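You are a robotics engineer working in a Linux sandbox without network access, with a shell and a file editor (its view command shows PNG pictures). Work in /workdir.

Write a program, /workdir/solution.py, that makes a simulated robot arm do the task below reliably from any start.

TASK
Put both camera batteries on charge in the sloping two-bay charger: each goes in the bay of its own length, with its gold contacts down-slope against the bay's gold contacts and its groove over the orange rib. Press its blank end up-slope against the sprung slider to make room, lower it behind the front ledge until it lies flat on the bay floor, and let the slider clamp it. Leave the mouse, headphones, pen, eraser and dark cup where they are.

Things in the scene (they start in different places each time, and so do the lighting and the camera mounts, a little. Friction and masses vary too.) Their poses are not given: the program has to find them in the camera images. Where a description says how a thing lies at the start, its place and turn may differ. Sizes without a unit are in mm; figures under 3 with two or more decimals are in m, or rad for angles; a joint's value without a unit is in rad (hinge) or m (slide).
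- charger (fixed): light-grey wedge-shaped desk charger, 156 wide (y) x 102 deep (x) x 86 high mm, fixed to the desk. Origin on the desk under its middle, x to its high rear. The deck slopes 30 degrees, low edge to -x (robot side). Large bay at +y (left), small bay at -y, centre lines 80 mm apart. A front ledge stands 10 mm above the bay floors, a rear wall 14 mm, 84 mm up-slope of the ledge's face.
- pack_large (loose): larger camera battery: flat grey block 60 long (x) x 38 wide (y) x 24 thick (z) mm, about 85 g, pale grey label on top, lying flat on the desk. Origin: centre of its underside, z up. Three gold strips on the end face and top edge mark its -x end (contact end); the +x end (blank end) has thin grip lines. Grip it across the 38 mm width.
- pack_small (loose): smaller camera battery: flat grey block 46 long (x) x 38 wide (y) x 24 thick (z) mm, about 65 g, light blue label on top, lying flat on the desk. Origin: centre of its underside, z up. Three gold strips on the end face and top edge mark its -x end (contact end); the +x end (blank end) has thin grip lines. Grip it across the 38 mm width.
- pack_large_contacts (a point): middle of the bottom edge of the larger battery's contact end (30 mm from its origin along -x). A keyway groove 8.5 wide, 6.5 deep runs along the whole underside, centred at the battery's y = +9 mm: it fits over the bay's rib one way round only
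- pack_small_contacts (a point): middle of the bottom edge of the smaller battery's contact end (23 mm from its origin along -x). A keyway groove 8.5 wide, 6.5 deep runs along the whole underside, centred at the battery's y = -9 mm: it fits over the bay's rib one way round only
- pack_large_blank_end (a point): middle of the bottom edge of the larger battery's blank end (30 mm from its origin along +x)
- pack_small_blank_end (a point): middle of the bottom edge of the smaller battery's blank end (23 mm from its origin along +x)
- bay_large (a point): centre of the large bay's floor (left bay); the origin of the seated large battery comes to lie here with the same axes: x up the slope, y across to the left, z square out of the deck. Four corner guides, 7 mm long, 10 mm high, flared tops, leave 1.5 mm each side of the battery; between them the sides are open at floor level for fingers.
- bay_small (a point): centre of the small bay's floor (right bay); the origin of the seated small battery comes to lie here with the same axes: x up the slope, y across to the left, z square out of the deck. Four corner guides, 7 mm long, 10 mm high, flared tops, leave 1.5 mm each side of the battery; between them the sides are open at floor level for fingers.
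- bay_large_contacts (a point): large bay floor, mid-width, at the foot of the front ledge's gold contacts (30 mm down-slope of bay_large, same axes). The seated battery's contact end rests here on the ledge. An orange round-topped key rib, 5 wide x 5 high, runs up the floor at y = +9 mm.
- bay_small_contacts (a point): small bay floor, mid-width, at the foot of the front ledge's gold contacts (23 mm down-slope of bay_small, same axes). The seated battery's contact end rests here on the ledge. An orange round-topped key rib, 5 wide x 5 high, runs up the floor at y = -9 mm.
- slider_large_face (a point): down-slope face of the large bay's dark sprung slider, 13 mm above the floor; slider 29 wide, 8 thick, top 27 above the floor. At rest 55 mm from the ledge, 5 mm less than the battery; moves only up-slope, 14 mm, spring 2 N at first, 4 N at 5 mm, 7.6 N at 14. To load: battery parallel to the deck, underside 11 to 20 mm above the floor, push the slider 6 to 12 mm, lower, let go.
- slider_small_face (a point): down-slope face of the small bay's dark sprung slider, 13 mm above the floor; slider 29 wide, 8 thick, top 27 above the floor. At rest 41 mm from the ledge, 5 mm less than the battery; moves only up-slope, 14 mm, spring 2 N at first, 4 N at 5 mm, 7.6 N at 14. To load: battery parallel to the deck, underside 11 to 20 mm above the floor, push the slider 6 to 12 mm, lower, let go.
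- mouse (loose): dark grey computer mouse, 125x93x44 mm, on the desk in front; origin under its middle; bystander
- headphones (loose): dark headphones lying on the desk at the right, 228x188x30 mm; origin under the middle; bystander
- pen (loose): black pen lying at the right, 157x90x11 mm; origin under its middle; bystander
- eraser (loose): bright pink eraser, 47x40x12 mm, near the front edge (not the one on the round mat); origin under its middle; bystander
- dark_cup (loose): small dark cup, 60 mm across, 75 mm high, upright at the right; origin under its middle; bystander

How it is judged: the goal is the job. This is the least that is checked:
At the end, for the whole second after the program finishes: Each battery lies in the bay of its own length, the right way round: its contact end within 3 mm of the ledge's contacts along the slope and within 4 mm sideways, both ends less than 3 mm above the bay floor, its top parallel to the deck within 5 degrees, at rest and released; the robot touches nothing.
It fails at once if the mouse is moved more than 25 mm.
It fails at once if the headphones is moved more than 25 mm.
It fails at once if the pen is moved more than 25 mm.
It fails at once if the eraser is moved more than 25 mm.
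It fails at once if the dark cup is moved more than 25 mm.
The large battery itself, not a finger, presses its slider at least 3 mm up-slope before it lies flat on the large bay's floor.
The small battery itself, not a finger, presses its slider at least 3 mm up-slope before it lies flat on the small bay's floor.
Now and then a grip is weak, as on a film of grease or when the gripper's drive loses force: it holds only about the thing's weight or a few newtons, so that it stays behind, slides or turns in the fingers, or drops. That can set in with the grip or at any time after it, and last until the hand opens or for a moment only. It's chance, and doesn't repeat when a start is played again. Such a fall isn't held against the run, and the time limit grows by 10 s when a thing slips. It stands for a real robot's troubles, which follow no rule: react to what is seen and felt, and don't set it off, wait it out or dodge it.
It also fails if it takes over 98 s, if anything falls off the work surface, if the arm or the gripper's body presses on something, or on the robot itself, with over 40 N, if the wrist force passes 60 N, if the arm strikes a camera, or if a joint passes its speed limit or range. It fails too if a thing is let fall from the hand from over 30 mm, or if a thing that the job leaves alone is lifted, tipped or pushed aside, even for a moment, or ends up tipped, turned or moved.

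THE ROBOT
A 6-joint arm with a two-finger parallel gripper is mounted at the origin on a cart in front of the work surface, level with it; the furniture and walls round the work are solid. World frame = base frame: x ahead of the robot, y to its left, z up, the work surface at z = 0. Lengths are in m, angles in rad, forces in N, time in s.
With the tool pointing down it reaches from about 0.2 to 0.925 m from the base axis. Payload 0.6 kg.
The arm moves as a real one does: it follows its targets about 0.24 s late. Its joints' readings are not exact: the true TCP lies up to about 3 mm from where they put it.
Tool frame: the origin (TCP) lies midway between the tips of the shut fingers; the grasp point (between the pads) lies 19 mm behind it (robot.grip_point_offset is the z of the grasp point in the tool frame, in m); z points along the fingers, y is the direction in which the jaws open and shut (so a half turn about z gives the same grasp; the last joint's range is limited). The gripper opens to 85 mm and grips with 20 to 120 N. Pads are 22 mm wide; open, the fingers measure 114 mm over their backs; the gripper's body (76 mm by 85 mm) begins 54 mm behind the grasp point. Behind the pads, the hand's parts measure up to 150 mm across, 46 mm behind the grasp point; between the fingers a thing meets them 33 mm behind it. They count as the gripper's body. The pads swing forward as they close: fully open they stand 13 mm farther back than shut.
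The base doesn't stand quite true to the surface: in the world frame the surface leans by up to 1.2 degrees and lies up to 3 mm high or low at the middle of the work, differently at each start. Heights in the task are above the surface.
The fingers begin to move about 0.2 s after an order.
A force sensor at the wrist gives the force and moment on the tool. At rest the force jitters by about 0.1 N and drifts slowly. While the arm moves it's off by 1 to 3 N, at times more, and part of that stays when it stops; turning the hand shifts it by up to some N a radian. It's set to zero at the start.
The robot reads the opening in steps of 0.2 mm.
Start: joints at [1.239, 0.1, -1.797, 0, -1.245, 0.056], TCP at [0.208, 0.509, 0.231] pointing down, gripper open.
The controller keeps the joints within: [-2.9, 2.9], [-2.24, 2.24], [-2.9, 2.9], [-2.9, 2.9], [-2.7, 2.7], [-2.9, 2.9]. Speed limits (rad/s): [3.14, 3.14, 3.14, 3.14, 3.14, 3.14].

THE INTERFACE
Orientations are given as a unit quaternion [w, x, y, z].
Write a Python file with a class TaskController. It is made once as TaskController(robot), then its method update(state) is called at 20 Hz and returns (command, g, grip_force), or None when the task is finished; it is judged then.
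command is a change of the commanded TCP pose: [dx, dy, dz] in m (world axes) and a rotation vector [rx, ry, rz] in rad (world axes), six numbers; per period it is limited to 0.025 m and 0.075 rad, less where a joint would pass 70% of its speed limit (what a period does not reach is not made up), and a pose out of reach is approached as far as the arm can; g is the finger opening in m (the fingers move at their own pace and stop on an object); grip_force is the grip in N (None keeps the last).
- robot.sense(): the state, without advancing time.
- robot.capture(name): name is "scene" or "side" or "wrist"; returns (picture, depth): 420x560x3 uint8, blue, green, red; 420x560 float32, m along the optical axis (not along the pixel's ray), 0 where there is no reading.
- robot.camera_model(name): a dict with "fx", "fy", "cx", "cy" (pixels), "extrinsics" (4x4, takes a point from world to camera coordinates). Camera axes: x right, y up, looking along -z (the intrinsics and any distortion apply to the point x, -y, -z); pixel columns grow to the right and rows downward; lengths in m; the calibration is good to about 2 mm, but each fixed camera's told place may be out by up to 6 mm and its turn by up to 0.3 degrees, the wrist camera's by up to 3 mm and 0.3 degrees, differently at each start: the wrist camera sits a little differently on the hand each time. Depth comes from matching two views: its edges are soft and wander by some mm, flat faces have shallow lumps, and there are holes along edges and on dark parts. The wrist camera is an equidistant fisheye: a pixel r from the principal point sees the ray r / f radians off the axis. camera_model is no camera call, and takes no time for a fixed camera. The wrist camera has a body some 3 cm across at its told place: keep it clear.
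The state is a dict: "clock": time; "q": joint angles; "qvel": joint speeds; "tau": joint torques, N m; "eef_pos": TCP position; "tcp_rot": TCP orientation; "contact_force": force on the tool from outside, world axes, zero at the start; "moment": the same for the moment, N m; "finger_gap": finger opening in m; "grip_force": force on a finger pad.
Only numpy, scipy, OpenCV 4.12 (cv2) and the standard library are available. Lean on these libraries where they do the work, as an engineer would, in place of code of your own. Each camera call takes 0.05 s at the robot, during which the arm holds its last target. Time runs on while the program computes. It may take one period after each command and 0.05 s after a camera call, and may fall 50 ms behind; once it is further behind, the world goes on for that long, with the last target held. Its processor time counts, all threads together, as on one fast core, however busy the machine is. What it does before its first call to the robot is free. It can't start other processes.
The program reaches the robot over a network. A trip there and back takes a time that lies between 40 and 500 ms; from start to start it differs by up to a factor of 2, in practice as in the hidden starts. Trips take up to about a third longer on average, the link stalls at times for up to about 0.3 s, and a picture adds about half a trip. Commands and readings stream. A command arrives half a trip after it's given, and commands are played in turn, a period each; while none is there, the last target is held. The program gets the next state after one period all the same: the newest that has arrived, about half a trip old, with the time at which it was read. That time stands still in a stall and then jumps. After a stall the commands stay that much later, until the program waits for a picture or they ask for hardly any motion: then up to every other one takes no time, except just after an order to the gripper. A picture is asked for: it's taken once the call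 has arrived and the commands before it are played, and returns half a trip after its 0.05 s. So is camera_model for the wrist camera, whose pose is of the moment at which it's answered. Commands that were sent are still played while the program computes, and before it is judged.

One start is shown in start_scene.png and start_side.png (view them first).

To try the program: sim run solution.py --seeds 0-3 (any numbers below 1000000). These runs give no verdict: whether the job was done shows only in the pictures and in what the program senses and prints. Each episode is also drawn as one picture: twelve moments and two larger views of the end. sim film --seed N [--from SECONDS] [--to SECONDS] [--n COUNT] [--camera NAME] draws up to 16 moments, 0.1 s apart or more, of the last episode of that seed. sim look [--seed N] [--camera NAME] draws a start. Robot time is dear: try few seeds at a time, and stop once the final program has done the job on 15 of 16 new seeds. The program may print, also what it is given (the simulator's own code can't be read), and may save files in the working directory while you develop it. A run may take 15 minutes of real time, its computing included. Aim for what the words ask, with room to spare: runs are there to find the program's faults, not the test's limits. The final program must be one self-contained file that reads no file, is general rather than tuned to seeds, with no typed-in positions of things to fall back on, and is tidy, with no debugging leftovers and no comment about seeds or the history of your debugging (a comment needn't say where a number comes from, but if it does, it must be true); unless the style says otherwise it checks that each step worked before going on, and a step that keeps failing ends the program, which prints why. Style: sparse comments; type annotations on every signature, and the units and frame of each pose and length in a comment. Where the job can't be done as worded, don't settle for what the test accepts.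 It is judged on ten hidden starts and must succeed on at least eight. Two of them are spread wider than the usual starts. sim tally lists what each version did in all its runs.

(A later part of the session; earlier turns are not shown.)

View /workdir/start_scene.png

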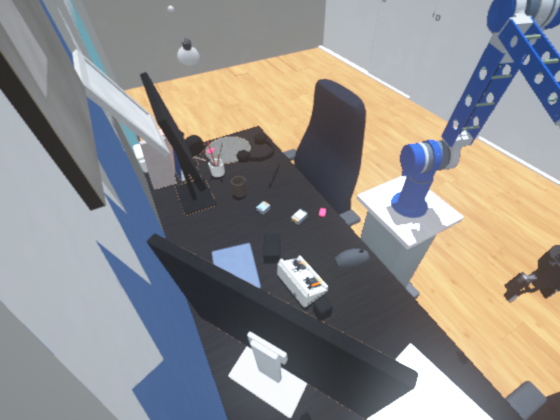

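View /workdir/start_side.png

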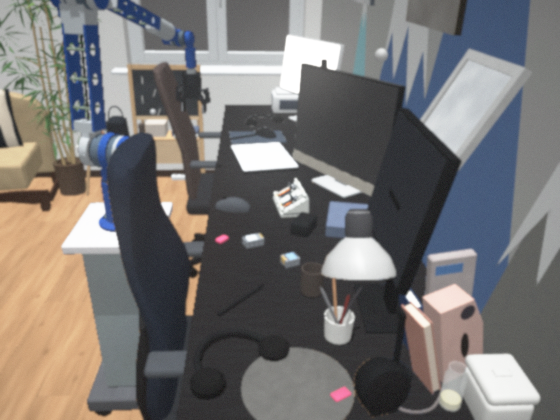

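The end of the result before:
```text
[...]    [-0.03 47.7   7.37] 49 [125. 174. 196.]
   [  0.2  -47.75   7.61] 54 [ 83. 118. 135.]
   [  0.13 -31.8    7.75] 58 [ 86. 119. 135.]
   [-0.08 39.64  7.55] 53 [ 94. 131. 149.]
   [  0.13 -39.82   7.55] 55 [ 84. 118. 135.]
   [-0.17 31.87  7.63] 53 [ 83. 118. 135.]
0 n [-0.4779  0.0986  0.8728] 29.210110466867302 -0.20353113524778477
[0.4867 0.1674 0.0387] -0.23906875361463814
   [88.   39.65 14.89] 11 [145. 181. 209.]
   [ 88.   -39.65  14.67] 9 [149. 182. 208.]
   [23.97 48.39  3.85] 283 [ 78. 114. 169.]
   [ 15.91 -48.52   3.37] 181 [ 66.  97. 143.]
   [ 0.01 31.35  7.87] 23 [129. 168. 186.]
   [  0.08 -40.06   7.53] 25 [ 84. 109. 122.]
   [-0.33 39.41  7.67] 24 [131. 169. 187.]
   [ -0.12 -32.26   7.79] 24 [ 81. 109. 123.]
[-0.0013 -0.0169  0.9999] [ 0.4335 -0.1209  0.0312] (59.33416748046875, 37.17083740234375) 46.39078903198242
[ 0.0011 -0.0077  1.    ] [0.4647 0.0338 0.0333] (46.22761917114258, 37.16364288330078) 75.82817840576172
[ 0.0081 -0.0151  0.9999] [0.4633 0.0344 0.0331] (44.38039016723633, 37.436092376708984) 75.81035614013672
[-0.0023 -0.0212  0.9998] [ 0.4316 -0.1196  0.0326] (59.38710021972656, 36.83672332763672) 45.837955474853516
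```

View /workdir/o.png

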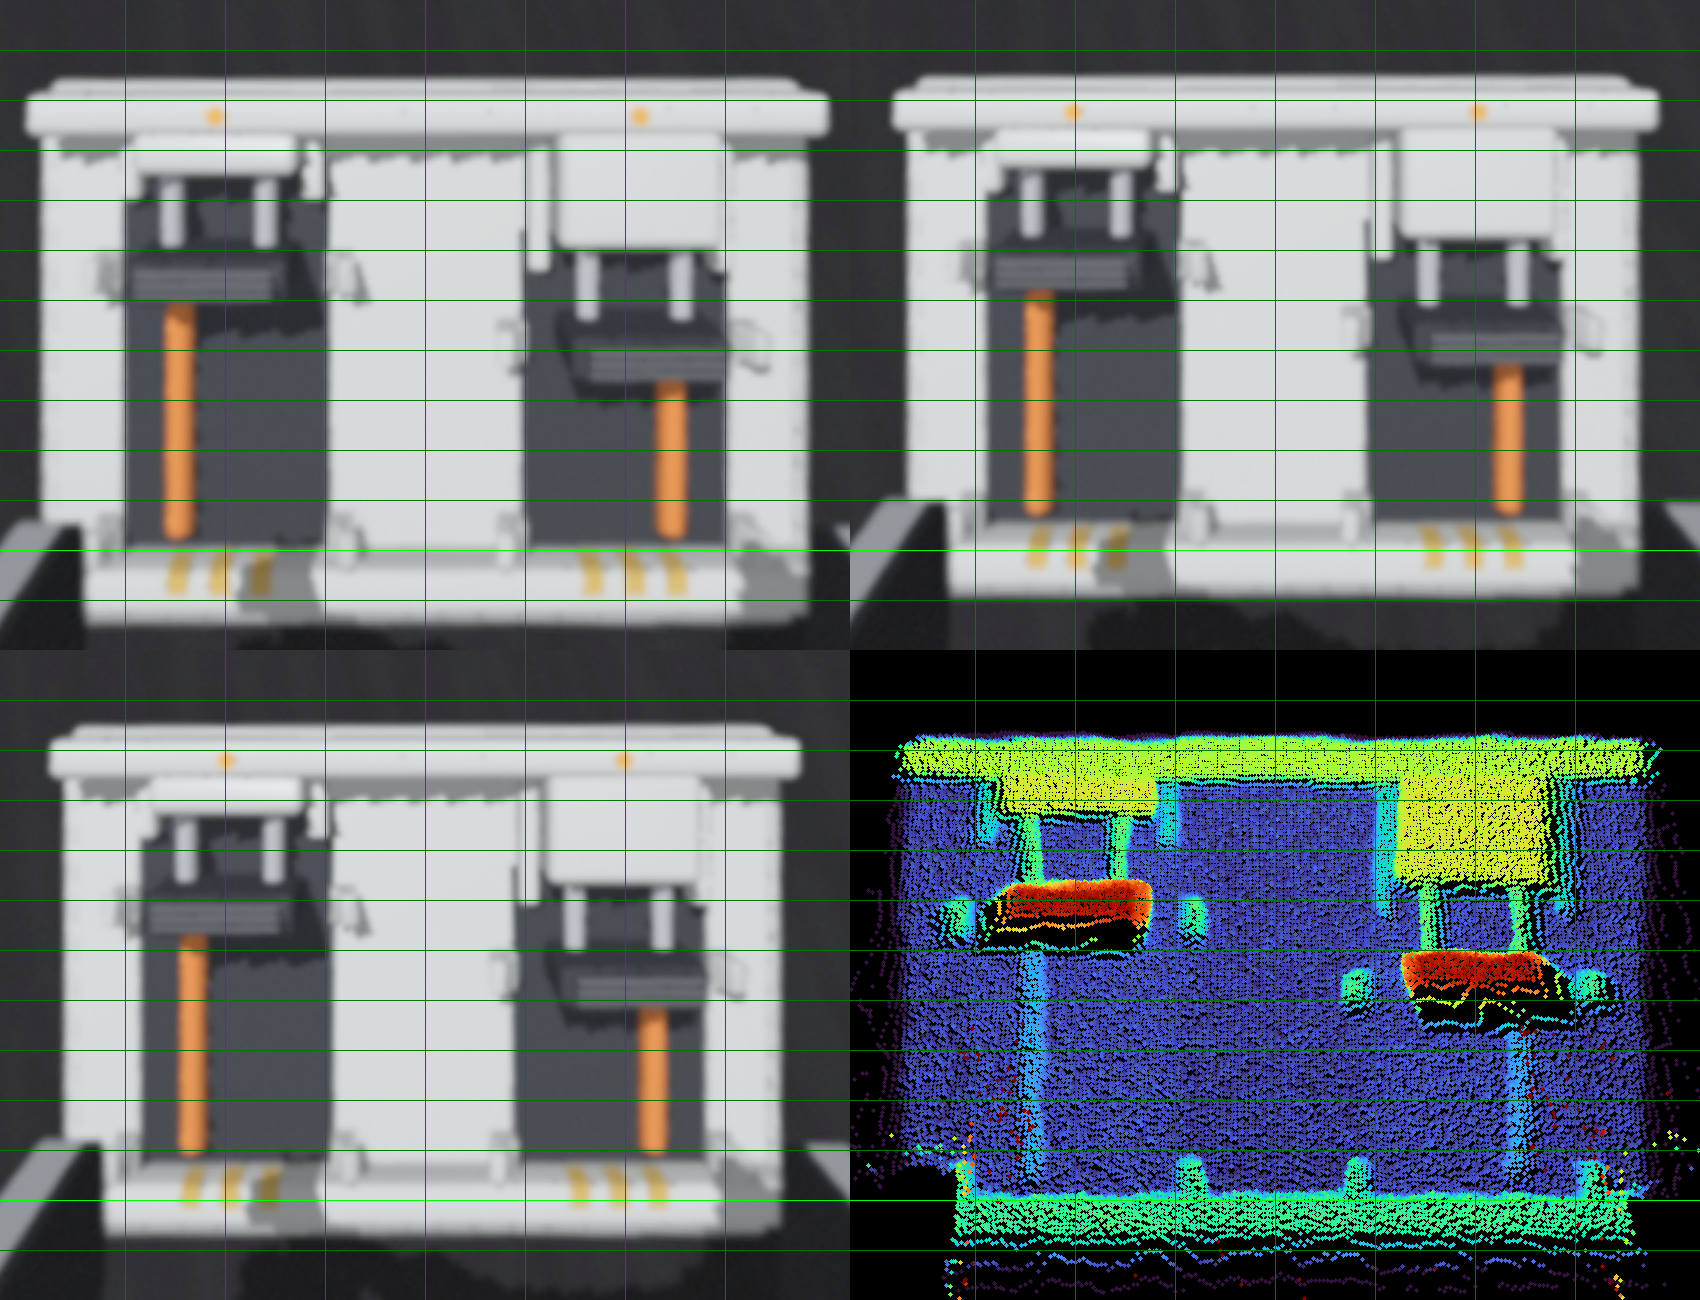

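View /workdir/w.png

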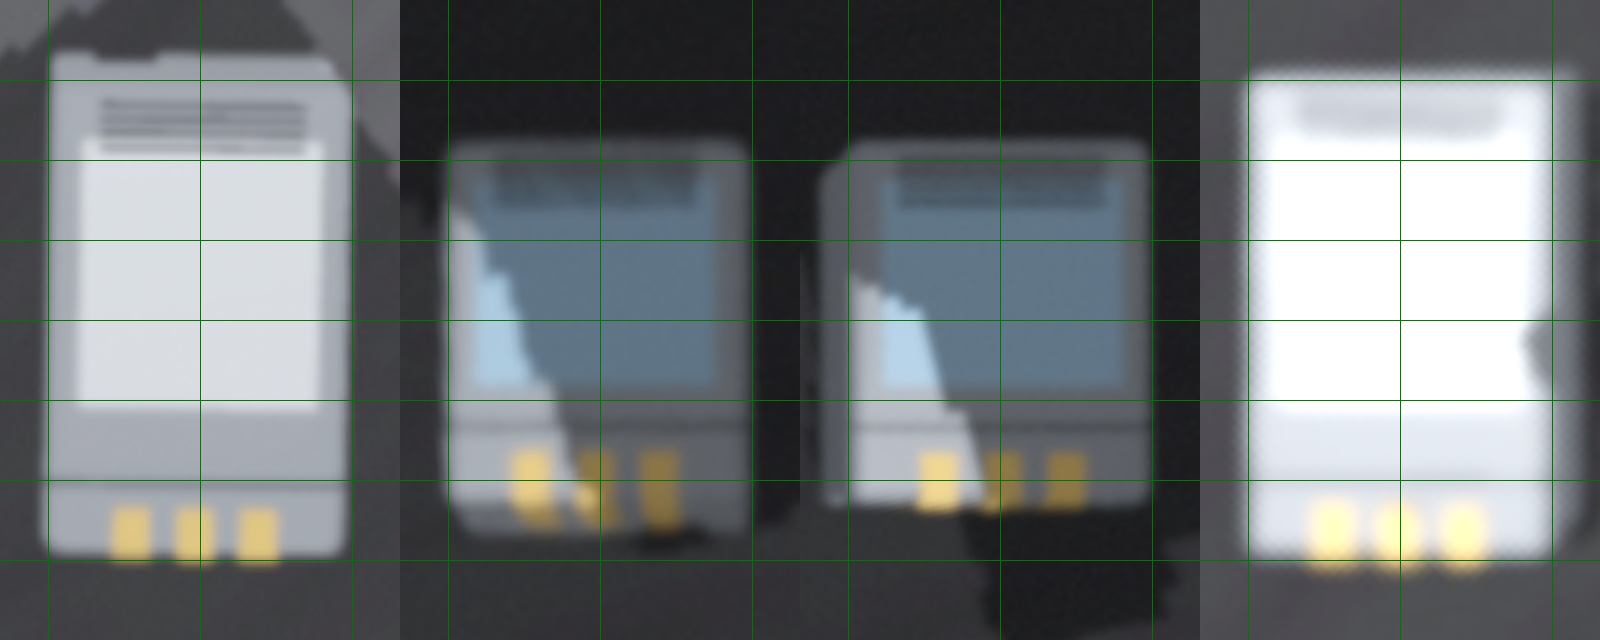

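```bash
cd /workdir; cat > solution.py <<'E'
"""Puts two camera batteries into their sprung charger bays, guided by the wrist camera.

Lengths are in m, angles in rad, forces in N, times in s. A pose is a 4x4 matrix, given in
the world frame unless a comment names another. The frames are:
  hand: the tool frame turned half about x, so origin at the TCP and z up out of the fingers
  pack: centre of a battery's underside, x towards its blank end, z out of its label
  deck: foot of the charger's ledge midway between the bays, x up the slope, z out of the deck
"""
from __future__ import annotations

from dataclasses import dataclass
from typing import Any, Callable, Generator, Optional, Sequence

import cv2
import numpy as np
from scipy.spatial import cKDTree
from scipy.spatial.transform import Rotation

Array = np.ndarray
Steps = Generator[Array, None, Any]  # yields one TCP command per period


@dataclass(frozen=True)
class Pack:
    name: str
    length: float  # m, along pack x
    bay_y: float  # m, its bay's centre line in the deck frame


PACKS = (Pack("large", 0.060, 0.040), Pack("small", 0.046, -0.040))
PACK_WIDTH, PACK_HEIGHT = 0.038, 0.024  # m, along pack y and z
STRIP_LENGTH = 0.0065  # m along pack x, gold on the top face

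SLOPE = np.radians(30)
# m, deck frame: the two lamps on the rear wall and the six contacts on the ledge
LANDMARKS = np.array([[0.088, p.bay_y, 0.0143] for p in PACKS]
                     + [[-0.0005, p.bay_y + dy, 0.008] for p in PACKS for dy in (-0.008, 0, 0.008)])
# m, deck frame: (x, z) of the bottom edge of a battery's contact end at each stage of loading
APPROACH, HOVER, LINED_UP = (-0.013, 0.050), (-0.013, 0.028), (-0.009, 0.016)
PRESSED, BEHIND_LEDGE, NEAR_FLOOR = (0.004, 0.016), (0.004, 0.005), (0.0015, 0.002)
ON_LEDGE = (-0.008, 0.0115)

# m, hand frame
PAD_HALF_WIDTH = 0.011  # along x
PAD_SETBACK = 0.013  # z of the fingertips when fully open
FULL_OPEN = 0.085  # along y
GRASP_POINT = np.array([-0.002, 0.0, 0.009])  # m, pack frame: where the TCP goes
GRIP_FORCE = 50.0

PERIOD = 0.05
TURN_RATE = 1.35  # rad/s, peak
ARM_OFFSET = 0.031  # m, sideways from the base axis to the plane of the arm
WRIST_RANGE = 2.8  # rad, usable range of the last joint
CARRY_HEIGHT = 0.115  # m, TCP above the desk
# m, world frame: TCP positions from which the wrist camera covers the desk
VIEWPOINTS = ((0.49, 0.22, 0.27), (0.46, -0.17, 0.27), (0.56, 0.15, 0.27), (0.40, 0.10, 0.27),
              (0.48, -0.33, 0.27))
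MAX_ATTEMPTS = 6
FLIP = np.diag([1.0, -1.0, -1.0])  # tool axes <-> hand axes


class Fault(Exception):
    """A step did not work, and the battery can be tried again."""


class Failure(Exception):
    """The job cannot go on."""


# ---------------------------------------------------------------- geometry

def pose(position: Sequence[float] = (0, 0, 0), yaw: float = 0.0, pitch: float = 0.0,
         roll: float = 0.0) -> Array:
    result = np.eye(4)
    result[:3, :3] = Rotation.from_euler("ZYX", [yaw, pitch, roll]).as_matrix()
    result[:3, 3] = position
    return result


def angles(frame: Array) -> Array:
    """Yaw, pitch and roll of a pose."""
    return Rotation.from_matrix(frame[:3, :3]).as_euler("ZYX")


def inverse(frame: Array) -> Array:
    return np.linalg.inv(frame)


def local(frame: Array, points: Array) -> Array:
    """Points expressed in the given frame."""
    return (points - frame[:3, 3]) @ frame[:3, :3]


def shifted(frame: Array, offset: Array) -> Array:
    """The pose moved by an offset (m, world axes)."""
    return pose(offset) @ frame


def tilt(frame: Array) -> float:
    return float(np.arccos(np.clip(frame[2, 2], -1, 1)))


def wrap(angle: float) -> float:
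    return (angle + np.pi) % (2 * np.pi) - np.pi


def fit_plane(points: Array, guess: Array, bands: Sequence[float]) -> Array:
    """The guessed frame laid onto the plane of the points, using ever narrower bands (m)."""
    frame = guess.copy()
    for band in bands:
        inliers = points[np.abs(local(frame, points)[:, 2]) < band]
        if len(inliers) < 30:
            break
        normal = np.linalg.eigh(np.cov(inliers.T))[1][:, 0]
        normal *= np.sign(normal @ frame[:3, 2])
        frame[:3, :3] = Rotation.align_vectors(normal, frame[:3, 2])[0].as_matrix() @ frame[:3, :3]
        frame[:3, 3] += normal * ((inliers.mean(0) - frame[:3, 3]) @ normal)
    return frame


def arm_heading(position: Array) -> float:
    """Angle of the first joint with the hand upright at a position (m, world)."""
    return float(np.arctan2(position[1], position[0]) + np.arcsin(ARM_OFFSET / np.hypot(*position[:2])))


def wrist_turn(hand: Array) -> float:
    """Yaw of the hand from the arm's heading, which the last joint has to provide."""
    return wrap(angles(hand)[0] - arm_heading(hand[:3, 3]))


def wrist_can_reach(hand: Array) -> bool:
    return abs(wrist_turn(hand)) < WRIST_RANGE - tilt(hand)


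def hand_clearance(points: Array, gap: float) -> float:
    """Least distance (m) from points (hand frame) to what the hand sweeps coming down along z."""
    x, y, z = np.abs(points[:, 0]), np.abs(points[:, 1]), points[:, 2]
    half_x = np.interp(z, [0.034, 0.040, 0.068, 0.073], [PAD_HALF_WIDTH, 0.020, 0.020, 0.038])
    half_y = gap / 2 + np.interp(z, [0.004, 0.008, 0.036, 0.070], [0.008, 0.0145, 0.0145, 0.038])
    outside = np.maximum([x - half_x, y - half_y, -z], 0)
    return float(np.linalg.norm(outside, axis=0).min(initial=1.0))


# ---------------------------------------------------------------- perception

class Camera:
    """The fisheye wrist camera."""

    def __init__(self, model: dict, hand: Array) -> None:
        self.focal = np.array([model["fx"], model["fy"]])
        self.centre = np.array([model["cx"], model["cy"]])
        self.mount = inverse(hand) @ inverse(np.asarray(model["extrinsics"])) @ pose(roll=np.pi)  # hand frame

    def rays(self, shape: tuple[int, int]) -> Array:
        """Each pixel's ray in the optical frame, scaled to unit depth."""
        off_axis = (np.dstack(np.indices(shape)[::-1]) - self.centre) / self.focal
        angle = np.linalg.norm(off_axis, axis=2, keepdims=True) + 1e-9
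        return np.dstack([off_axis * np.tan(angle) / angle, np.ones(shape)]).astype(np.float32)

    def project(self, points: Array) -> Array:
        """Pixels of points (m, optical frame)."""
        radius = np.hypot(points[..., 0], points[..., 1]) + 1e-9
        scale = np.arctan2(radius, points[..., 2]) / radius
        return (points[..., :2] * scale[..., None] * self.focal + self.centre).astype(np.float32)


class View:
    """One wrist picture as world points (m) with their normals and colour cues."""

    def __init__(self, image: Array, depth: Array, rays: Array, camera: Camera, hand: Array) -> None:
        self.camera, self.hand, self.eye = camera, hand, hand @ camera.mount
        depth = np.where(depth > 0, depth, cv2.medianBlur(depth, 5))
        self.depth = depth
        self.rays = cv2.transform(rays, self.eye[:3, :3])
        self.points = self.rays * depth[..., None] + self.eye[:3, 3].astype(np.float32)
        smooth = cv2.GaussianBlur(self.points, (7, 7), 1.3)
        normals = np.cross(cv2.Sobel(smooth, -1, 0, 1), cv2.Sobel(smooth, -1, 1, 0))
        self.normals = normals / (np.linalg.norm(normals, axis=2, keepdims=True) + 1e-12)
        self.valid = (depth > 0.05) & (depth < 0.7)
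        blue, green, red = cv2.split(image.astype(np.float32))
        self.shade = np.log(blue + green + red + 30)
        warmth = (red - blue) / (red + blue + 20)
        self.gold = np.where((green > 0.76 * red) & (red > 50), np.maximum(warmth, 0), 0).astype(np.float32)

    def rectify(self, channel: Array, frame: Array, x: Array, y: Array) -> Array:
        """A channel sampled on the grid x (rows) by y (columns) (m) in a frame's xy plane."""
        to_eye = inverse(self.eye) @ frame
        grid = x[:, None, None] * to_eye[:3, 0] + y[None, :, None] * to_eye[:3, 1] + to_eye[:3, 3]
        return cv2.remap(channel, self.camera.project(grid), None, cv2.INTER_LINEAR)

    def patches(self, mask: Array, least: int) -> list[Array]:
        """The points of each connected part of a mask that has enough pixels."""
        count, labels, stats, _ = cv2.connectedComponentsWithStats(np.uint8(mask & self.valid), connectivity=4)
        return [self.points[labels == i] for i in range(1, count) if stats[i, cv2.CC_STAT_AREA] >= least]

    def gold_spots(self, centre: Array, radius: float) -> Array:
        """Centres of the gold-coloured spots within a radius (m) of a point (m, world)."""
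        near = np.linalg.norm(self.points - centre.astype(np.float32), axis=2) < radius
        spots = self.patches(near & (self.gold > 0.08), 4)
        return np.array([spot.mean(0) for spot in spots]).reshape(-1, 3)

    def height_over(self, frame: Array) -> Array:
        return cv2.transform(self.points, inverse(frame)[2:3])

    def obstacles(self, desk: Array) -> Array:
        """Points standing above the desk, without the hand and the smear behind edges."""
        facing = -np.einsum("ijk,ijk->ij", self.normals, self.rays) / np.linalg.norm(self.rays, axis=2)
        keep = self.valid & (facing > 0.35) & (self.height_over(desk) > 0.005) & (self.height_over(self.hand) < 0)
        return self.points[::2, ::2][keep[::2, ::2]]


def mount_error(view: View) -> Array:
    """How far (m, hand frame) the open finger pads are seen from where they are."""
    near = view.valid & (view.depth < 0.17)
    points, rays = local(view.hand, view.points[near]), view.rays[near] @ view.hand[:3, :3]
    x, y, z = points.T
    pads = (z > 0.026) & (z < 0.046) & (np.abs(np.abs(y) - FULL_OPEN / 2) < 0.010)
    if pads.sum() < 300:
        raise Failure("the wrist camera does not see the finger pads")
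    edge_x = np.median(x[pads & (x > np.percentile(x[pads], 90) - 0.0015)])
    inner_faces = pads & (np.abs(x - edge_x + PAD_HALF_WIDTH) < 0.006)
    middle_y = (np.median(y[inner_faces & (y > 0)]) + np.median(y[inner_faces & (y < 0)])) / 2
    eye = view.camera.mount[:3, 3]
    on_edge = eye + rays * ((edge_x - eye[0]) / np.minimum(rays[:, :1], -1e-3))
    side_faces = np.abs(np.abs(on_edge[:, 1] - middle_y) - FULL_OPEN / 2 - 0.004) < 0.003
    tip_z = np.percentile(on_edge[side_faces & (on_edge[:, 2] < 0.050), 2], 1)
    return np.array([edge_x - PAD_HALF_WIDTH, middle_y, tip_z - PAD_SETBACK])


def find_desk(view: View) -> Array:
    """A frame in the desk's surface."""
    points = view.points[view.valid & (view.normals[..., 2] > 0.9)][::5]
    points = points[np.abs(points[:, 2]) < 0.025]
    return fit_plane(points, pose(np.median(points, axis=0)), (0.008, 0.004, 0.002, 0.002))


def match_landmarks(spots: Array, reach: float) -> tuple[Array, Array]:
    """Pairs spots (m, deck frame) with landmarks by the best shift within a reach (m)."""
    shifts = (spots[:, None] - LANDMARKS).reshape(-1, 3)
    shifts = shifts[(np.abs(shifts[:, 2]) < 0.004) & (np.linalg.norm(shifts, axis=1) < reach)]
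    if not len(shifts):
        return np.empty((0, 3)), np.empty((0, 3))
    distances, nearest = cKDTree(spots).query(LANDMARKS + shifts[:, None])
    best = np.minimum(distances, 0.004).sum(1).argmin()
    found = distances[best] < 0.004
    return spots[nearest[best, found]], LANDMARKS[found]


def find_deck(view: View, desk: Array) -> Optional[Array]:
    """The deck frame, from a sloping face that carries the charger's landmarks."""
    sloping = np.abs(view.normals @ desk[:3, 2] - np.cos(SLOPE)) < 0.09
    for patch in sorted(view.patches(sloping & (view.height_over(desk) > 0.015), 300), key=len, reverse=True):
        face = fit_plane(patch, pose(patch.mean(0)), (1.0, 0.004, 0.002, 0.001))
        normal = face[:3, 2] @ desk[:3, :3]
        yaw = np.arctan2(-normal[1], -normal[0])
        deck = desk @ pose(local(desk, face[:3, 3]), yaw, -SLOPE)
        spots = view.gold_spots(deck[:3, 3], 0.14)
        for reach in (0.14, 0.01, 0.01):
            seen, model = match_landmarks(local(deck, spots), reach)
            if len(seen) < 4:
                break
            seen_y, model_y = seen[:, 1] - seen[:, 1].mean(), model[:, 1] - model[:, 1].mean()
            seen_x, model_x = seen[:, 0] - seen[:, 0].mean(), model[:, 0] - model[:, 0].mean()
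            turn = np.arctan2(model_x @ seen_y - model_y @ seen_x, model_x @ seen_x + model_y @ seen_y)
            middle = (deck @ pose(seen.mean(0)))[:3, 3]
            yaw += turn * np.cos(SLOPE)
            deck = desk @ pose(local(desk, middle), yaw, -SLOPE) @ pose(-model.mean(0))
        if len(seen) >= 6 and model[:, 0].max() > 0:
            return deck
    return None


def track_deck(view: View, deck: Array) -> Optional[Array]:
    """The deck frame shifted to where this view shows it."""
    points = local(deck, view.points[::2, ::2][view.valid[::2, ::2]])
    x, y, z = points.T
    between_bays = z[(np.abs(x - 0.045) < 0.032) & (np.abs(y) < 0.014) & (np.abs(z) < 0.007)]
    if len(between_bays) < 50:
        return None
    deck = deck @ pose((0, 0, np.median(between_bays)))
    seen, model = match_landmarks(local(deck, view.gold_spots(deck[:3, 3], 0.12)), 0.008)
    if len(seen) < 2:
        return None
    return deck @ pose(np.median(seen - model, axis=0) * [1, 1, 0])


def straighten(view: View, face: Array, length: float) -> Array:
    """A battery's top-face frame turned square to the lines printed on it."""
    step = 0.0004  # m per raster cell
    x, y = np.arange(-length / 2 + 0.002, length / 2 - 0.002, step), np.arange(-0.017, 0.017, step)
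    shade = view.rectify(view.shade, face, x, y)
    along, across = np.gradient(shade)
    turns = np.radians(np.arange(-4, 4.01, 0.25))
    sharpness = []
    for turn in turns:
        warp = cv2.getRotationMatrix2D((len(y) / 2, len(x) / 2), -np.degrees(turn), 1)
        rows, columns = (cv2.warpAffine(g, warp, (len(y), len(x)), flags=cv2.INTER_CUBIC) for g in (along, across))
        sharpness.append(np.sum(rows.sum(1) ** 2) + np.sum(columns.sum(0) ** 2))
    return face @ pose(yaw=turns[np.argmax(np.convolve(sharpness, [1, 2, 3, 2, 1], "same"))])


def fit_pack(view: View, patch: Array) -> Optional[tuple[Pack, Array]]:
    """The battery, and its pose, whose top face a patch of points is."""
    face = fit_plane(patch, pose(patch.mean(0), *angles(view.hand)), (1.0, 0.003, 0.0015, 0.001))
    step = 0.0005  # m per raster cell
    grid = np.arange(-0.045, 0.045, step)
    on_face = np.uint8(np.abs(view.rectify(view.height_over(face), face, grid, grid)) < 0.002)
    on_face = cv2.morphologyEx(on_face, cv2.MORPH_OPEN, cv2.getStructuringElement(cv2.MORPH_ELLIPSE, (21, 21)))
    outlines = cv2.findContours(on_face, cv2.RETR_EXTERNAL, cv2.CHAIN_APPROX_SIMPLE)[0]
    if not outlines:
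        return None
    corners = grid[0] + step * cv2.boxPoints(cv2.minAreaRect(max(outlines, key=cv2.contourArea)))[:, ::-1]
    short, long = sorted((corners[1] - corners[0], corners[2] - corners[1]), key=np.linalg.norm)
    pack = min(PACKS, key=lambda p: abs(p.length - np.linalg.norm(long)))
    if abs(np.linalg.norm(long) - pack.length) > 0.006 or abs(np.linalg.norm(short) - PACK_WIDTH) > 0.005:
        return None
    face = straighten(view, face @ pose((*corners.mean(0), 0), np.arctan2(long[1], long[0])), pack.length)

    x, y = np.arange(0.002, 0.012, 0.00025) - pack.length / 2, np.arange(-0.015, 0.0151, 0.00025)
    ends = [(end, view.rectify(view.gold, end, x, y)) for end in (face, face @ pose(yaw=np.pi))]
    face, gold = max(ends, key=lambda end: end[1].sum())
    strips = gold > max(0.05, 0.4 * gold.max())
    rows = strips.sum(1)
    if rows.max() < 30:
        return None
    inner_edge = x[np.flatnonzero(rows > rows.max() / 2)[-1]]
    centre = (inner_edge - STRIP_LENGTH + pack.length / 2, np.average(y, weights=strips.sum(0)), -PACK_HEIGHT)
    return pack, face @ pose(centre)


def find_packs(view: View, desk: Array) -> dict[Pack, Array]:
    """Poses of the batteries that show their labels."""
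    tops = (view.normals @ view.hand[:3, 2] > 0.65) & (view.height_over(desk) > 0.012)
    found = {}
    for patch in view.patches(tops, 150):
        if 0.011 < np.sqrt(patch.var(0).sum()) < 0.028 and (fit := fit_pack(view, patch)):
            found[fit[0]] = fit[1]
    return found


# ---------------------------------------------------------------- planning

@dataclass
class Grasp:
    hand: Array  # pose
    width: float  # m between the pads when holding
    opening: float  # m between the pads when coming down
    clearance: float  # m
    for_loading: bool  # the camera is at the blank end, as the bay needs


def without_pack(points: Array, pack: Pack, at: Array) -> Array:
    """The points (m, world) that do not belong to a battery at the given pose."""
    half_size = np.array([pack.length, PACK_WIDTH, PACK_HEIGHT]) / 2
    inside = np.abs(local(at, points) - [0, 0, half_size[2]]) < half_size + [0.005, 0.004, 0.005]
    return points[~inside.all(1)]


def plan_grasp(pack: Pack, at: Array, obstacles: Array) -> Grasp:
    """The grasp for loading if there is room for it, otherwise one to move the battery by."""
    grasps = []
    for quarter in (0, 2, 1, 3):
        width = pack.length if quarter % 2 else PACK_WIDTH
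        for rise in (0.0, 0.004):
            hand = at @ pose(GRASP_POINT + [0, 0, rise], quarter * np.pi / 2)
            if wrist_can_reach(hand):
                points = local(hand, obstacles)
                grasps += [Grasp(hand, width, width + spare, hand_clearance(points, width + spare), quarter == 0)
                           for spare in (0.016, 0.009)]
    roomy = [grasp for grasp in grasps if grasp.clearance > 0.004]
    return roomy[0] if roomy else max(grasps, key=lambda grasp: grasp.clearance)


def free_spot(near: Array, floor: Array, obstacles: Array) -> Array:
    """The point of bare desk closest to a point that leaves the hand room all round (m, world)."""
    room = cKDTree(obstacles[:, :2]).query(floor[:, :2], distance_upper_bound=0.085)[0]
    cost = np.linalg.norm(floor - near, axis=1) - 10 * np.minimum(room, 0.085)
    return floor[cost.argmin()]


def in_bay(pack: Pack, stage: tuple[float, float]) -> Array:
    """Pose (deck frame) of a battery with its contact end at the stage's (x, z)."""
    return pose((stage[0] + pack.length / 2, pack.bay_y, stage[1]))


def is_seated(pack: Pack, at: Array, deck: Array) -> bool:
    error = inverse(deck @ in_bay(pack, (0, 0))) @ at
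    end_height = error[2, 3] + abs(error[2, 0]) * pack.length / 2
    return bool(abs(error[0, 3]) < 0.002 and abs(error[1, 3]) < 0.003 and end_height < 0.002
                and error[0, 0] > 0.99 and tilt(error) < np.radians(3.5))


def fit_for_loading(held: Array) -> bool:
    """Whether a battery held at this pose (hand frame) can be loaded with the fingers clear."""
    offset = inverse(held)[:3, 3] - GRASP_POINT
    yaw, pitch, roll = np.degrees(np.abs(angles(held)))
    return bool(abs(offset[0]) < 0.005 and -0.003 < offset[2] < 0.0065 and pitch < 10 and max(yaw, roll) < 5)


# ---------------------------------------------------------------- motion

class Arm:
    """Keeps the commanded hand pose and turns moves into commands, a period at a time."""

    def __init__(self, state: dict) -> None:
        self.state = state
        self.target = self.measured()
        self.opening = FULL_OPEN  # m, commanded
        self.holding: Optional[float] = None  # m, width of the thing in the fingers

    def measured(self) -> Array:
        hand = pose(self.state["eef_pos"])
        hand[:3, :3] = Rotation.from_quat(self.state["tcp_rot"], scalar_first=True).as_matrix() @ FLIP
        return hand

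    def force(self) -> Array:
        return np.array(self.state["contact_force"])

    def step_to(self, hand: Array) -> Array:
        turn = Rotation.from_matrix(hand[:3, :3] @ self.target[:3, :3].T).as_rotvec()
        command = np.r_[hand[:3, 3] - self.target[:3, 3], turn]
        self.target = hand
        return command

    def path(self, goal: Array, speed: float) -> list[Array]:
        """Poses along a straight line with a peak speed (m/s), turning the way the wrist allows."""
        start, end = (np.r_[hand[:3, 3], arm_heading(hand[:3, 3]) + wrist_turn(hand), angles(hand)[1:]]
                      for hand in (self.target, goal))
        change = end - start
        cruise = max(np.linalg.norm(change[:3]) / speed, np.linalg.norm(change[3:]) / TURN_RATE)
        ramp = np.hanning(int(np.clip(cruise / PERIOD, 4, 11)) + 2)[1:-1]
        progress = np.convolve(np.ones(int(cruise / PERIOD) + 1), ramp).cumsum()
        return [pose(p[:3], *p[3:]) for p in start + np.outer(progress / progress[-1], change)]

    def check_grip(self) -> None:
        if self.holding is not None and self.state["finger_gap"] < self.holding - 0.006:
            self.holding = None
            raise Fault("the battery slipped out of the fingers")

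    def move(self, goal: Array, speed: float = 0.35, force_limit: float = 15.0) -> Steps:
        """Moves to a pose; backs off and raises a Fault if the hand meets something."""
        before = self.force()
        for hand in self.path(goal, speed):
            yield self.step_to(hand)
            self.check_grip()
            if np.linalg.norm(self.force() - before) > force_limit:
                yield from self.back_off()
                raise Fault("the hand met something on its way")

    def touch(self, goal: Array, speed: float, threshold: float) -> Steps:
        """Moves down to a pose until the force along hand z rises; returns whether it did."""
        up, before = goal[:3, 2], self.force()
        for hand in self.path(goal, speed) + [goal] * 6:
            yield self.step_to(hand)
            if (self.force() - before) @ up > threshold:
                yield from self.back_off()
                return True
        return False

    def back_off(self) -> Steps:
        """Takes the target back to where the hand was last known to be."""
        for hand in self.path(self.measured(), 0.4):
            yield self.step_to(hand)

    def wait(self, done: Callable[[], bool], timeout: float, least: float = 0.0) -> Steps:
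        start = self.state["clock"]
        while (spent := self.state["clock"] - start) < timeout and (spent < least or not done()):
            yield np.zeros(6)

    def settle(self) -> Steps:
        def at_rest() -> bool:
            miss = np.linalg.norm(self.measured()[:3, 3] - self.target[:3, 3])
            return miss < 0.002 and np.abs(self.state["qvel"]).max() < 0.006

        yield from self.wait(at_rest, 1.2, least=0.3)

    def open(self, gap: float) -> Steps:
        self.holding, self.opening = None, gap
        yield from self.wait(lambda: abs(self.state["finger_gap"] - gap) < 0.002, 1.5)

    def grip(self, width: float) -> Steps:
        self.opening = 0.0
        yield from self.wait(lambda: self.state["grip_force"] > 0.7 * GRIP_FORCE, 1.2)
        if abs(self.state["finger_gap"] - width) > 0.004:
            raise Fault("the fingers did not close on the battery")
        self.holding = width


# ---------------------------------------------------------------- the job

class TaskController:
    def __init__(self, robot: Any) -> None:
        self.robot = robot
        self.arm = Arm(robot.sense())
        self.camera: Optional[Camera] = None
        self.rays = np.empty(0)
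        self.desk, self.deck = np.eye(4), np.eye(4)
        self.packs: dict[Pack, Array] = {}  # pose at which each battery was last seen
        self.seated: set[Pack] = set()
        self.floor = np.empty((0, 3))  # m, world: bare desk within easy reach
        self.scenery = np.empty((0, 3))  # m, world: everything on the desk but the batteries
        self.job = self.run()

    def update(self, state: dict) -> Optional[tuple[Array, float, float]]:
        self.arm.state = state
        command = next(self.job, None)
        return None if command is None else (command, self.arm.opening, GRIP_FORCE)

    def report(self, message: str) -> None:
        print(f"{self.arm.state['clock']:5.1f} s: {message}")

    def run(self) -> Steps:
        attempts = dict.fromkeys(PACKS, 0)
        try:
            yield from self.survey()
            while pack := next((p for p in PACKS if p not in self.seated), None):
                attempts[pack] += 1
                if attempts[pack] > MAX_ATTEMPTS:
                    raise Failure(f"the {pack.name} battery is not seated after {MAX_ATTEMPTS} attempts")
                try:
                    yield from self.attempt(pack)
                except Fault as fault:
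                    self.report(f"{pack.name} battery: {fault}")
                    yield from self.withdraw()
            self.report("both batteries are seated")
        except (Failure, Fault) as failure:
            self.report(f"stopping: {failure}")

    def look(self) -> Steps:
        """Takes a picture once the arm is at rest."""
        yield from self.arm.settle()
        image, depth = self.robot.capture("wrist")
        self.arm.state = self.robot.sense()
        hand = self.arm.measured()
        if self.camera is None:
            self.camera = Camera(self.robot.camera_model("wrist"), hand)
            self.rays = self.camera.rays(depth.shape)
            self.camera.mount[:3, 3] -= mount_error(View(image, depth, self.rays, self.camera, hand))
        self.arm.target = hand
        return View(image, depth, self.rays, self.camera, hand)

    def survey(self) -> Steps:
        """Finds the desk, the charger, the batteries and what stands around them."""
        deck = None
        for index, position in enumerate(VIEWPOINTS):
            yield from self.arm.move(pose(position))
            view = yield from self.look()
            desk = find_desk(view)
            if deck is None:
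                self.desk, deck = desk, find_deck(view, desk)
            packs = find_packs(view, desk)
            self.packs.update(packs)
            self.map_desk(view, desk, packs)
            if index > 0 and deck is not None and len(self.packs) == len(PACKS):
                self.deck = deck
                return
        raise Failure("the charger was not found" if deck is None else "a battery was not found")

    def map_desk(self, view: View, desk: Array, packs: dict[Pack, Array]) -> None:
        obstacles = view.obstacles(desk)
        for pack, at in packs.items():
            obstacles = without_pack(obstacles, pack, at)
        floor = view.points[::8, ::8][(view.valid & (np.abs(view.height_over(desk)) < 0.003))[::8, ::8]]
        below_hand = (np.abs(local(view.hand, floor)[:, :2]) < [0.07, 0.17]).all(1)
        self.scenery = np.vstack([self.scenery, obstacles])
        self.floor = np.vstack([self.floor, floor[below_hand]])

    def above(self, hand: Array, height: float = CARRY_HEIGHT) -> Array:
        """The pose raised, if need be, to a height (m) over the desk."""
        return shifted(hand, self.desk[:3, 2] * max(0.0, height - local(self.desk, hand[:3, 3])[2]))

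    def travel(self, goal: Array) -> Steps:
        """Moves to a pose, crossing the desk above everything on it."""
        for waypoint in (self.above(self.arm.target), self.above(goal), goal):
            if not np.allclose(waypoint, self.arm.target, atol=0.001):
                yield from self.arm.move(waypoint)

    def withdraw(self) -> Steps:
        """Lets go and draws the hand back along its fingers."""
        yield from self.arm.settle()
        gap = self.arm.state["finger_gap"]
        if gap > 0.01:
            yield from self.arm.open(min(max(self.arm.opening, gap + 0.012), FULL_OPEN))
        if local(self.desk, self.arm.target[:3, 3])[2] < CARRY_HEIGHT - 0.005:
            yield from self.arm.move(self.arm.target @ pose((0, 0, 0.05)), 0.15, force_limit=35.0)

    def viewpoint(self, at: Array, height: float) -> Array:
        """An upright hand pose, at a height (m) over a battery, that shows it and its surroundings."""
        turn = wrist_turn(at)
        if abs(turn) > WRIST_RANGE:
            turn = wrap(turn + np.pi)
        yaw = arm_heading(at[:3, 3]) + np.clip(turn, 0.2 - WRIST_RANGE, WRIST_RANGE - 0.2)
        return pose(at[:3, 3], yaw) @ pose((-0.03, 0, height))

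    def locate(self, pack: Pack) -> Steps:
        """Returns a close view of a battery, searching the desk if it is not where it was."""
        self.arm.opening = FULL_OPEN
        last = self.packs[pack]
        for wide in [None, self.viewpoint(pose(last[:3, 3]), 0.2), *map(pose, VIEWPOINTS)]:
            if wide is not None:
                yield from self.travel(wide)
                packs = find_packs((yield from self.look()), self.desk)
                if pack not in packs:
                    continue
                last = packs[pack]
            for _ in range(2):
                yield from self.travel(self.viewpoint(last, CARRY_HEIGHT))
                view = yield from self.look()
                packs = find_packs(view, self.desk)
                if pack not in packs:
                    break
                self.packs[pack] = last = packs[pack]
                if np.linalg.norm(local(view.hand, last[:3, 3])[:2] - [0.03, 0]) < 0.04:
                    return view
        raise Failure(f"the {pack.name} battery is not to be seen lying label up")

    def attempt(self, pack: Pack) -> Steps:
        view = yield from self.locate(pack)
        at = self.packs[pack]
        if is_seated(pack, at, self.tracked_deck(view, required=False)):
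            self.seated.add(pack)
            return
        grasp = plan_grasp(pack, at, without_pack(view.obstacles(find_desk(view)), pack, at))
        held = yield from self.pick(pack, grasp)
        if grasp.for_loading:
            yield from self.load(pack, held)
            yield from self.inspect(pack)
        else:
            yield from self.relocate(pack, held)

    def pick(self, pack: Pack, grasp: Grasp) -> Steps:
        """Grips and lifts a battery; returns its pose in the hand frame."""
        at = self.packs[pack]
        self.arm.opening = grasp.opening
        yield from self.arm.move(self.above(grasp.hand @ pose((0, 0, 0.06))))
        yield from self.arm.move(grasp.hand @ pose((0, 0, 0.03)), 0.25)
        yield from self.arm.move(grasp.hand, 0.06, force_limit=10.0)
        yield from self.arm.settle()
        yield from self.arm.grip(grasp.width)
        yield from self.arm.move(grasp.hand @ pose((0, 0, 0.025)), 0.08, force_limit=25.0)
        held, _ = yield from self.look_in_hand(pack)
        if held is None or (grasp.for_loading and not fit_for_loading(held)):
            yield from self.set_down(pack, at, inverse(grasp.hand) @ at if held is None else held)
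            raise Fault("it did not come up squarely in the fingers")
        return held

    def look_in_hand(self, pack: Pack) -> Steps:
        """Returns the held battery's pose in the hand frame, or None, and the view."""
        view = yield from self.look()
        self.arm.check_grip()
        at = find_packs(view, self.desk).get(pack)
        if at is None:
            return None, view
        self.packs[pack] = at
        return inverse(view.hand) @ at, view

    def set_down(self, pack: Pack, at: Array, held: Array) -> Steps:
        """Lowers the battery, held at a pose in the hand frame, onto a support and lets go."""
        yaw, pitch, roll = angles(held)
        levelled = pose(held[:3, 3], yaw, np.clip(pitch, -0.35, 0.35), roll)
        hand = at @ inverse(levelled)
        overhang = abs(np.sin(pitch - np.clip(pitch, -0.35, 0.35))) * pack.length / 2  # m below the support
        yield from self.arm.move(hand @ pose((0, 0, 0.008 + overhang)), 0.1)
        yield from self.arm.settle()
        yield from self.arm.touch(hand, 0.015, 4.0)
        self.packs[pack] = at
        yield from self.arm.open(min(self.arm.state["finger_gap"] + 0.012, FULL_OPEN))

    def relocate(self, pack: Pack, held: Array) -> Steps:
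        """Lays the battery on open desk, turned so that the wrist can take it for loading."""
        others = [at[:3, 3] + at[:3, 0] * end * p.length / 2
                  for p, at in self.packs.items() if p != pack for end in (-1, 1)]
        spot = free_spot(self.packs[pack][:3, 3], self.floor, np.vstack([self.scenery, *others]))
        yaw = arm_heading(spot) + wrap(angles(held)[0]) / 2 - angles(self.desk)[0]
        at = self.desk @ pose(local(self.desk, spot), yaw)
        self.report(f"moving the {pack.name} battery to where it can be gripped for loading")
        yield from self.carry(pack, at @ pose((0, 0, 0.025)) @ inverse(held), held)
        seen, view = yield from self.look_in_hand(pack)
        at = at @ pose((0, 0, -local(find_desk(view), spot)[2]))
        yield from self.set_down(pack, at, held if seen is None else seen)
        yield from self.withdraw()

    def carry(self, pack: Pack, goal: Array, held: Array) -> Steps:
        """Travels with the battery, noting where it was if it is lost on the way."""
        try:
            yield from self.travel(goal)
        finally:
            self.packs[pack] = self.arm.measured() @ held

    def tracked_deck(self, view: View, required: bool = True) -> Array:
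        deck = track_deck(view, self.deck)
        if deck is None and required:
            self.report("the charger's landmarks are hidden; keeping its last pose")
        return self.deck if deck is None else deck

    def load(self, pack: Pack, held: Array) -> Steps:
        """Presses the slider back with the battery, lowers it behind the ledge and lets go."""
        def hand_at(stage: tuple[float, float]) -> Array:
            return self.deck @ in_bay(pack, stage) @ inverse(held)

        yield from self.carry(pack, hand_at(APPROACH), held)
        yield from self.arm.move(hand_at(HOVER), 0.1)
        for stage in (HOVER, PRESSED):
            seen, view = yield from self.look_in_hand(pack)
            self.deck = self.tracked_deck(view)
            slid = seen is not None and stage == PRESSED and (
                np.linalg.norm(seen[:3, 3] - held[:3, 3]) > 0.002 or tilt(inverse(held) @ seen) > np.radians(4))
            if seen is None or slid or not fit_for_loading(seen):
                yield from self.set_down(pack, self.deck @ in_bay(pack, ON_LEDGE), held if seen is None else seen)
                raise Fault("it slid in the fingers")
            held = seen
            if stage == HOVER:
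                yield from self.arm.move(hand_at(LINED_UP), 0.04, force_limit=10.0)
                yield from self.arm.move(hand_at(PRESSED), 0.025)
        yield from self.arm.move(hand_at(PRESSED), 0.02)
        yield from self.arm.move(hand_at(BEHIND_LEDGE), 0.015, force_limit=12.0)
        yield from self.arm.move(hand_at(NEAR_FLOOR), 0.015, force_limit=12.0)
        yield from self.arm.settle()
        yield from self.arm.touch(hand_at((NEAR_FLOOR[0], -0.002)), 0.004, 4.0)
        yield from self.arm.open(PACK_WIDTH + 0.012)

    def inspect(self, pack: Pack) -> Steps:
        """Draws back and checks which batteries lie seated."""
        yield from self.arm.move(self.arm.target @ pose((0, 0, 0.03)), 0.12)
        self.arm.opening = FULL_OPEN
        yield from self.arm.move(self.deck @ pose((0.005, 0, 0.09)))
        view = yield from self.look()
        self.deck = self.tracked_deck(view)
        packs = find_packs(view, self.desk)
        self.packs.update(packs)
        self.seated -= set(packs)
        self.seated |= {p for p, at in packs.items() if is_seated(p, at, self.deck)}
        if pack not in self.seated:
            raise Fault("it does not lie seated in its bay")
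        self.report(f"the {pack.name} battery is seated")
E
cat > off.py <<'E'
import pickle,glob,time,numpy as np
from solution import *
np.set_printoptions(precision=4,suppress=True)
def mk(c,m,st):
    h=Arm(st).measured();cam=Camera(m,h);return View(*c,cam.rays(c[1].shape),cam,h)
for f in sorted(glob.glob('d_*.pkl')):
    d=pickle.load(open(f,'rb'));print(mount_error(mk(d['wrist'],d['wristm'],d['st']))*1e3)
l,s=pickle.load(open('p1.pkl','rb'))
for i,x in enumerate(s[:9]):
    t=time.process_time();v=mk(*x);t1=time.process_time()
    desk=find_desk(v);deck=find_deck(v,desk);t2=time.process_time();p=find_packs(v,desk);t3=time.process_time()
    print(i,mount_error(v)*1e3 if i<8 else '',t1-t,t2-t1,t3-t2)
    if deck is not None:
        print('  deck',deck[:3,3],np.degrees(angles(deck)));k=track_deck(v,deck);print('     ',local(deck,k[:3,3])*1e3)
    for k,a in p.items(): print('  ',k.name,a[:3,3],np.degrees(angles(a)))
E
python3 off.py
```

```text
[-2.4013 -1.5039  5.9305]
[-1.0182 -0.6002  6.4167]
[-2.4499  1.4921  5.1987]
[-3.462  -0.9383  4.3427]
0 [-2.448  -1.525   5.6428] 0.023338730999999946 0.022989171999999947 0.03871703500000012
  deck [0.4871 0.1669 0.0383] [-14.1652 -29.5085   1.2743]
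      [-0.0446 -0.0179  0.0522]
   small [0.4614 0.0376 0.0086] [-104.8392    1.3482   -1.6004]
   large [ 0.4306 -0.1162  0.0053] [46.9877 -1.3836  1.149 ]
1 [-2.5036 -1.4549  5.4359] 0.03409171600000005 0.049388221000000065 0.029381968999999897
   small [0.4619 0.0347 0.0119] [-102.3373    0.7215    0.0177]
   large [ 0.4297 -0.1183  0.0087] [46.515  -1.0629  0.8494]
2 [-2.3912 -1.4818  6.0717] 0.020013803000000108 0.03413835499999984 0.028746110000000158
   large [ 0.4325 -0.1219  0.0072] [45.3324 -0.7917  0.6951]
3 [-2.5388 -1.502   5.3726] 0.019626643000000055 0.08552260099999986 0.028809339000000156
   small [0.465  0.0333 0.0094] [-103.3718    0.4581   -0.1417]
4 [-2.4682 -1.4937  5.8159] 0.020871582000000055 0.022762331999999885 0.04840254899999996
  deck [0.4876 0.1643 0.0388] [-14.1233 -29.63     1.2705]
      [0.136  0.0423 0.2011]
   small [0.4616 0.0348 0.0091] [-104.0383    0.6687   -0.5094]
   large [ 0.4318 -0.1196  0.006 ] [44.9981 -1.1155  0.8034]
5 [-2.4861 -1.4694  5.3146] 0.01806564300000013 0.023133411999999964 0.03519206699999988
  deck [0.4861 0.165  0.0358] [-14.0532 -29.5973   0.8511]
      [-0.01   -0.0055  0.2828]
   large [ 0.4303 -0.119   0.0051] [45.8482 -0.6899 -0.1909]
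   small [0.4604 0.0351 0.0072] [-105.4209    0.4395    0.3706]
6 [-2.4685 -1.4489  5.9195] 0.018913312999999876 0.023957498999999993 0.02705606699999996
  deck [0.4867 0.1643 0.036 ] [-14.0314 -29.638    0.8336]
      [ 0.0161  0.0151 -0.12  ]
   small [0.462  0.0339 0.0071] [-103.4141    0.3179   -0.2841]
7 [-2.449  -1.4992  5.7066] 0.01922228199999987 0.0244763320000001 0.03428156400000004
  deck [0.4878 0.166  0.0377] [-14.274  -29.6153   1.2983]
      [-0.016  -0.004   0.3505]
   large [ 0.431  -0.1162  0.0051] [46.7511 -1.1454  1.1326]
   small [0.4629 0.0362 0.0082] [-103.3984    1.0862   -0.2673]
8  0.019610843000000155 0.024028790999999883 0.03115455899999997
  deck [0.4877 0.1661 0.0378] [-14.2554 -29.6125   1.2967]
      [0.0332 0.0224 0.2153]
   large [ 0.4317 -0.1172  0.0051] [45.5336 -1.1028  1.0592]
   small [0.4619 0.0364 0.0083] [-105.3178    0.8383   -0.5915]
```

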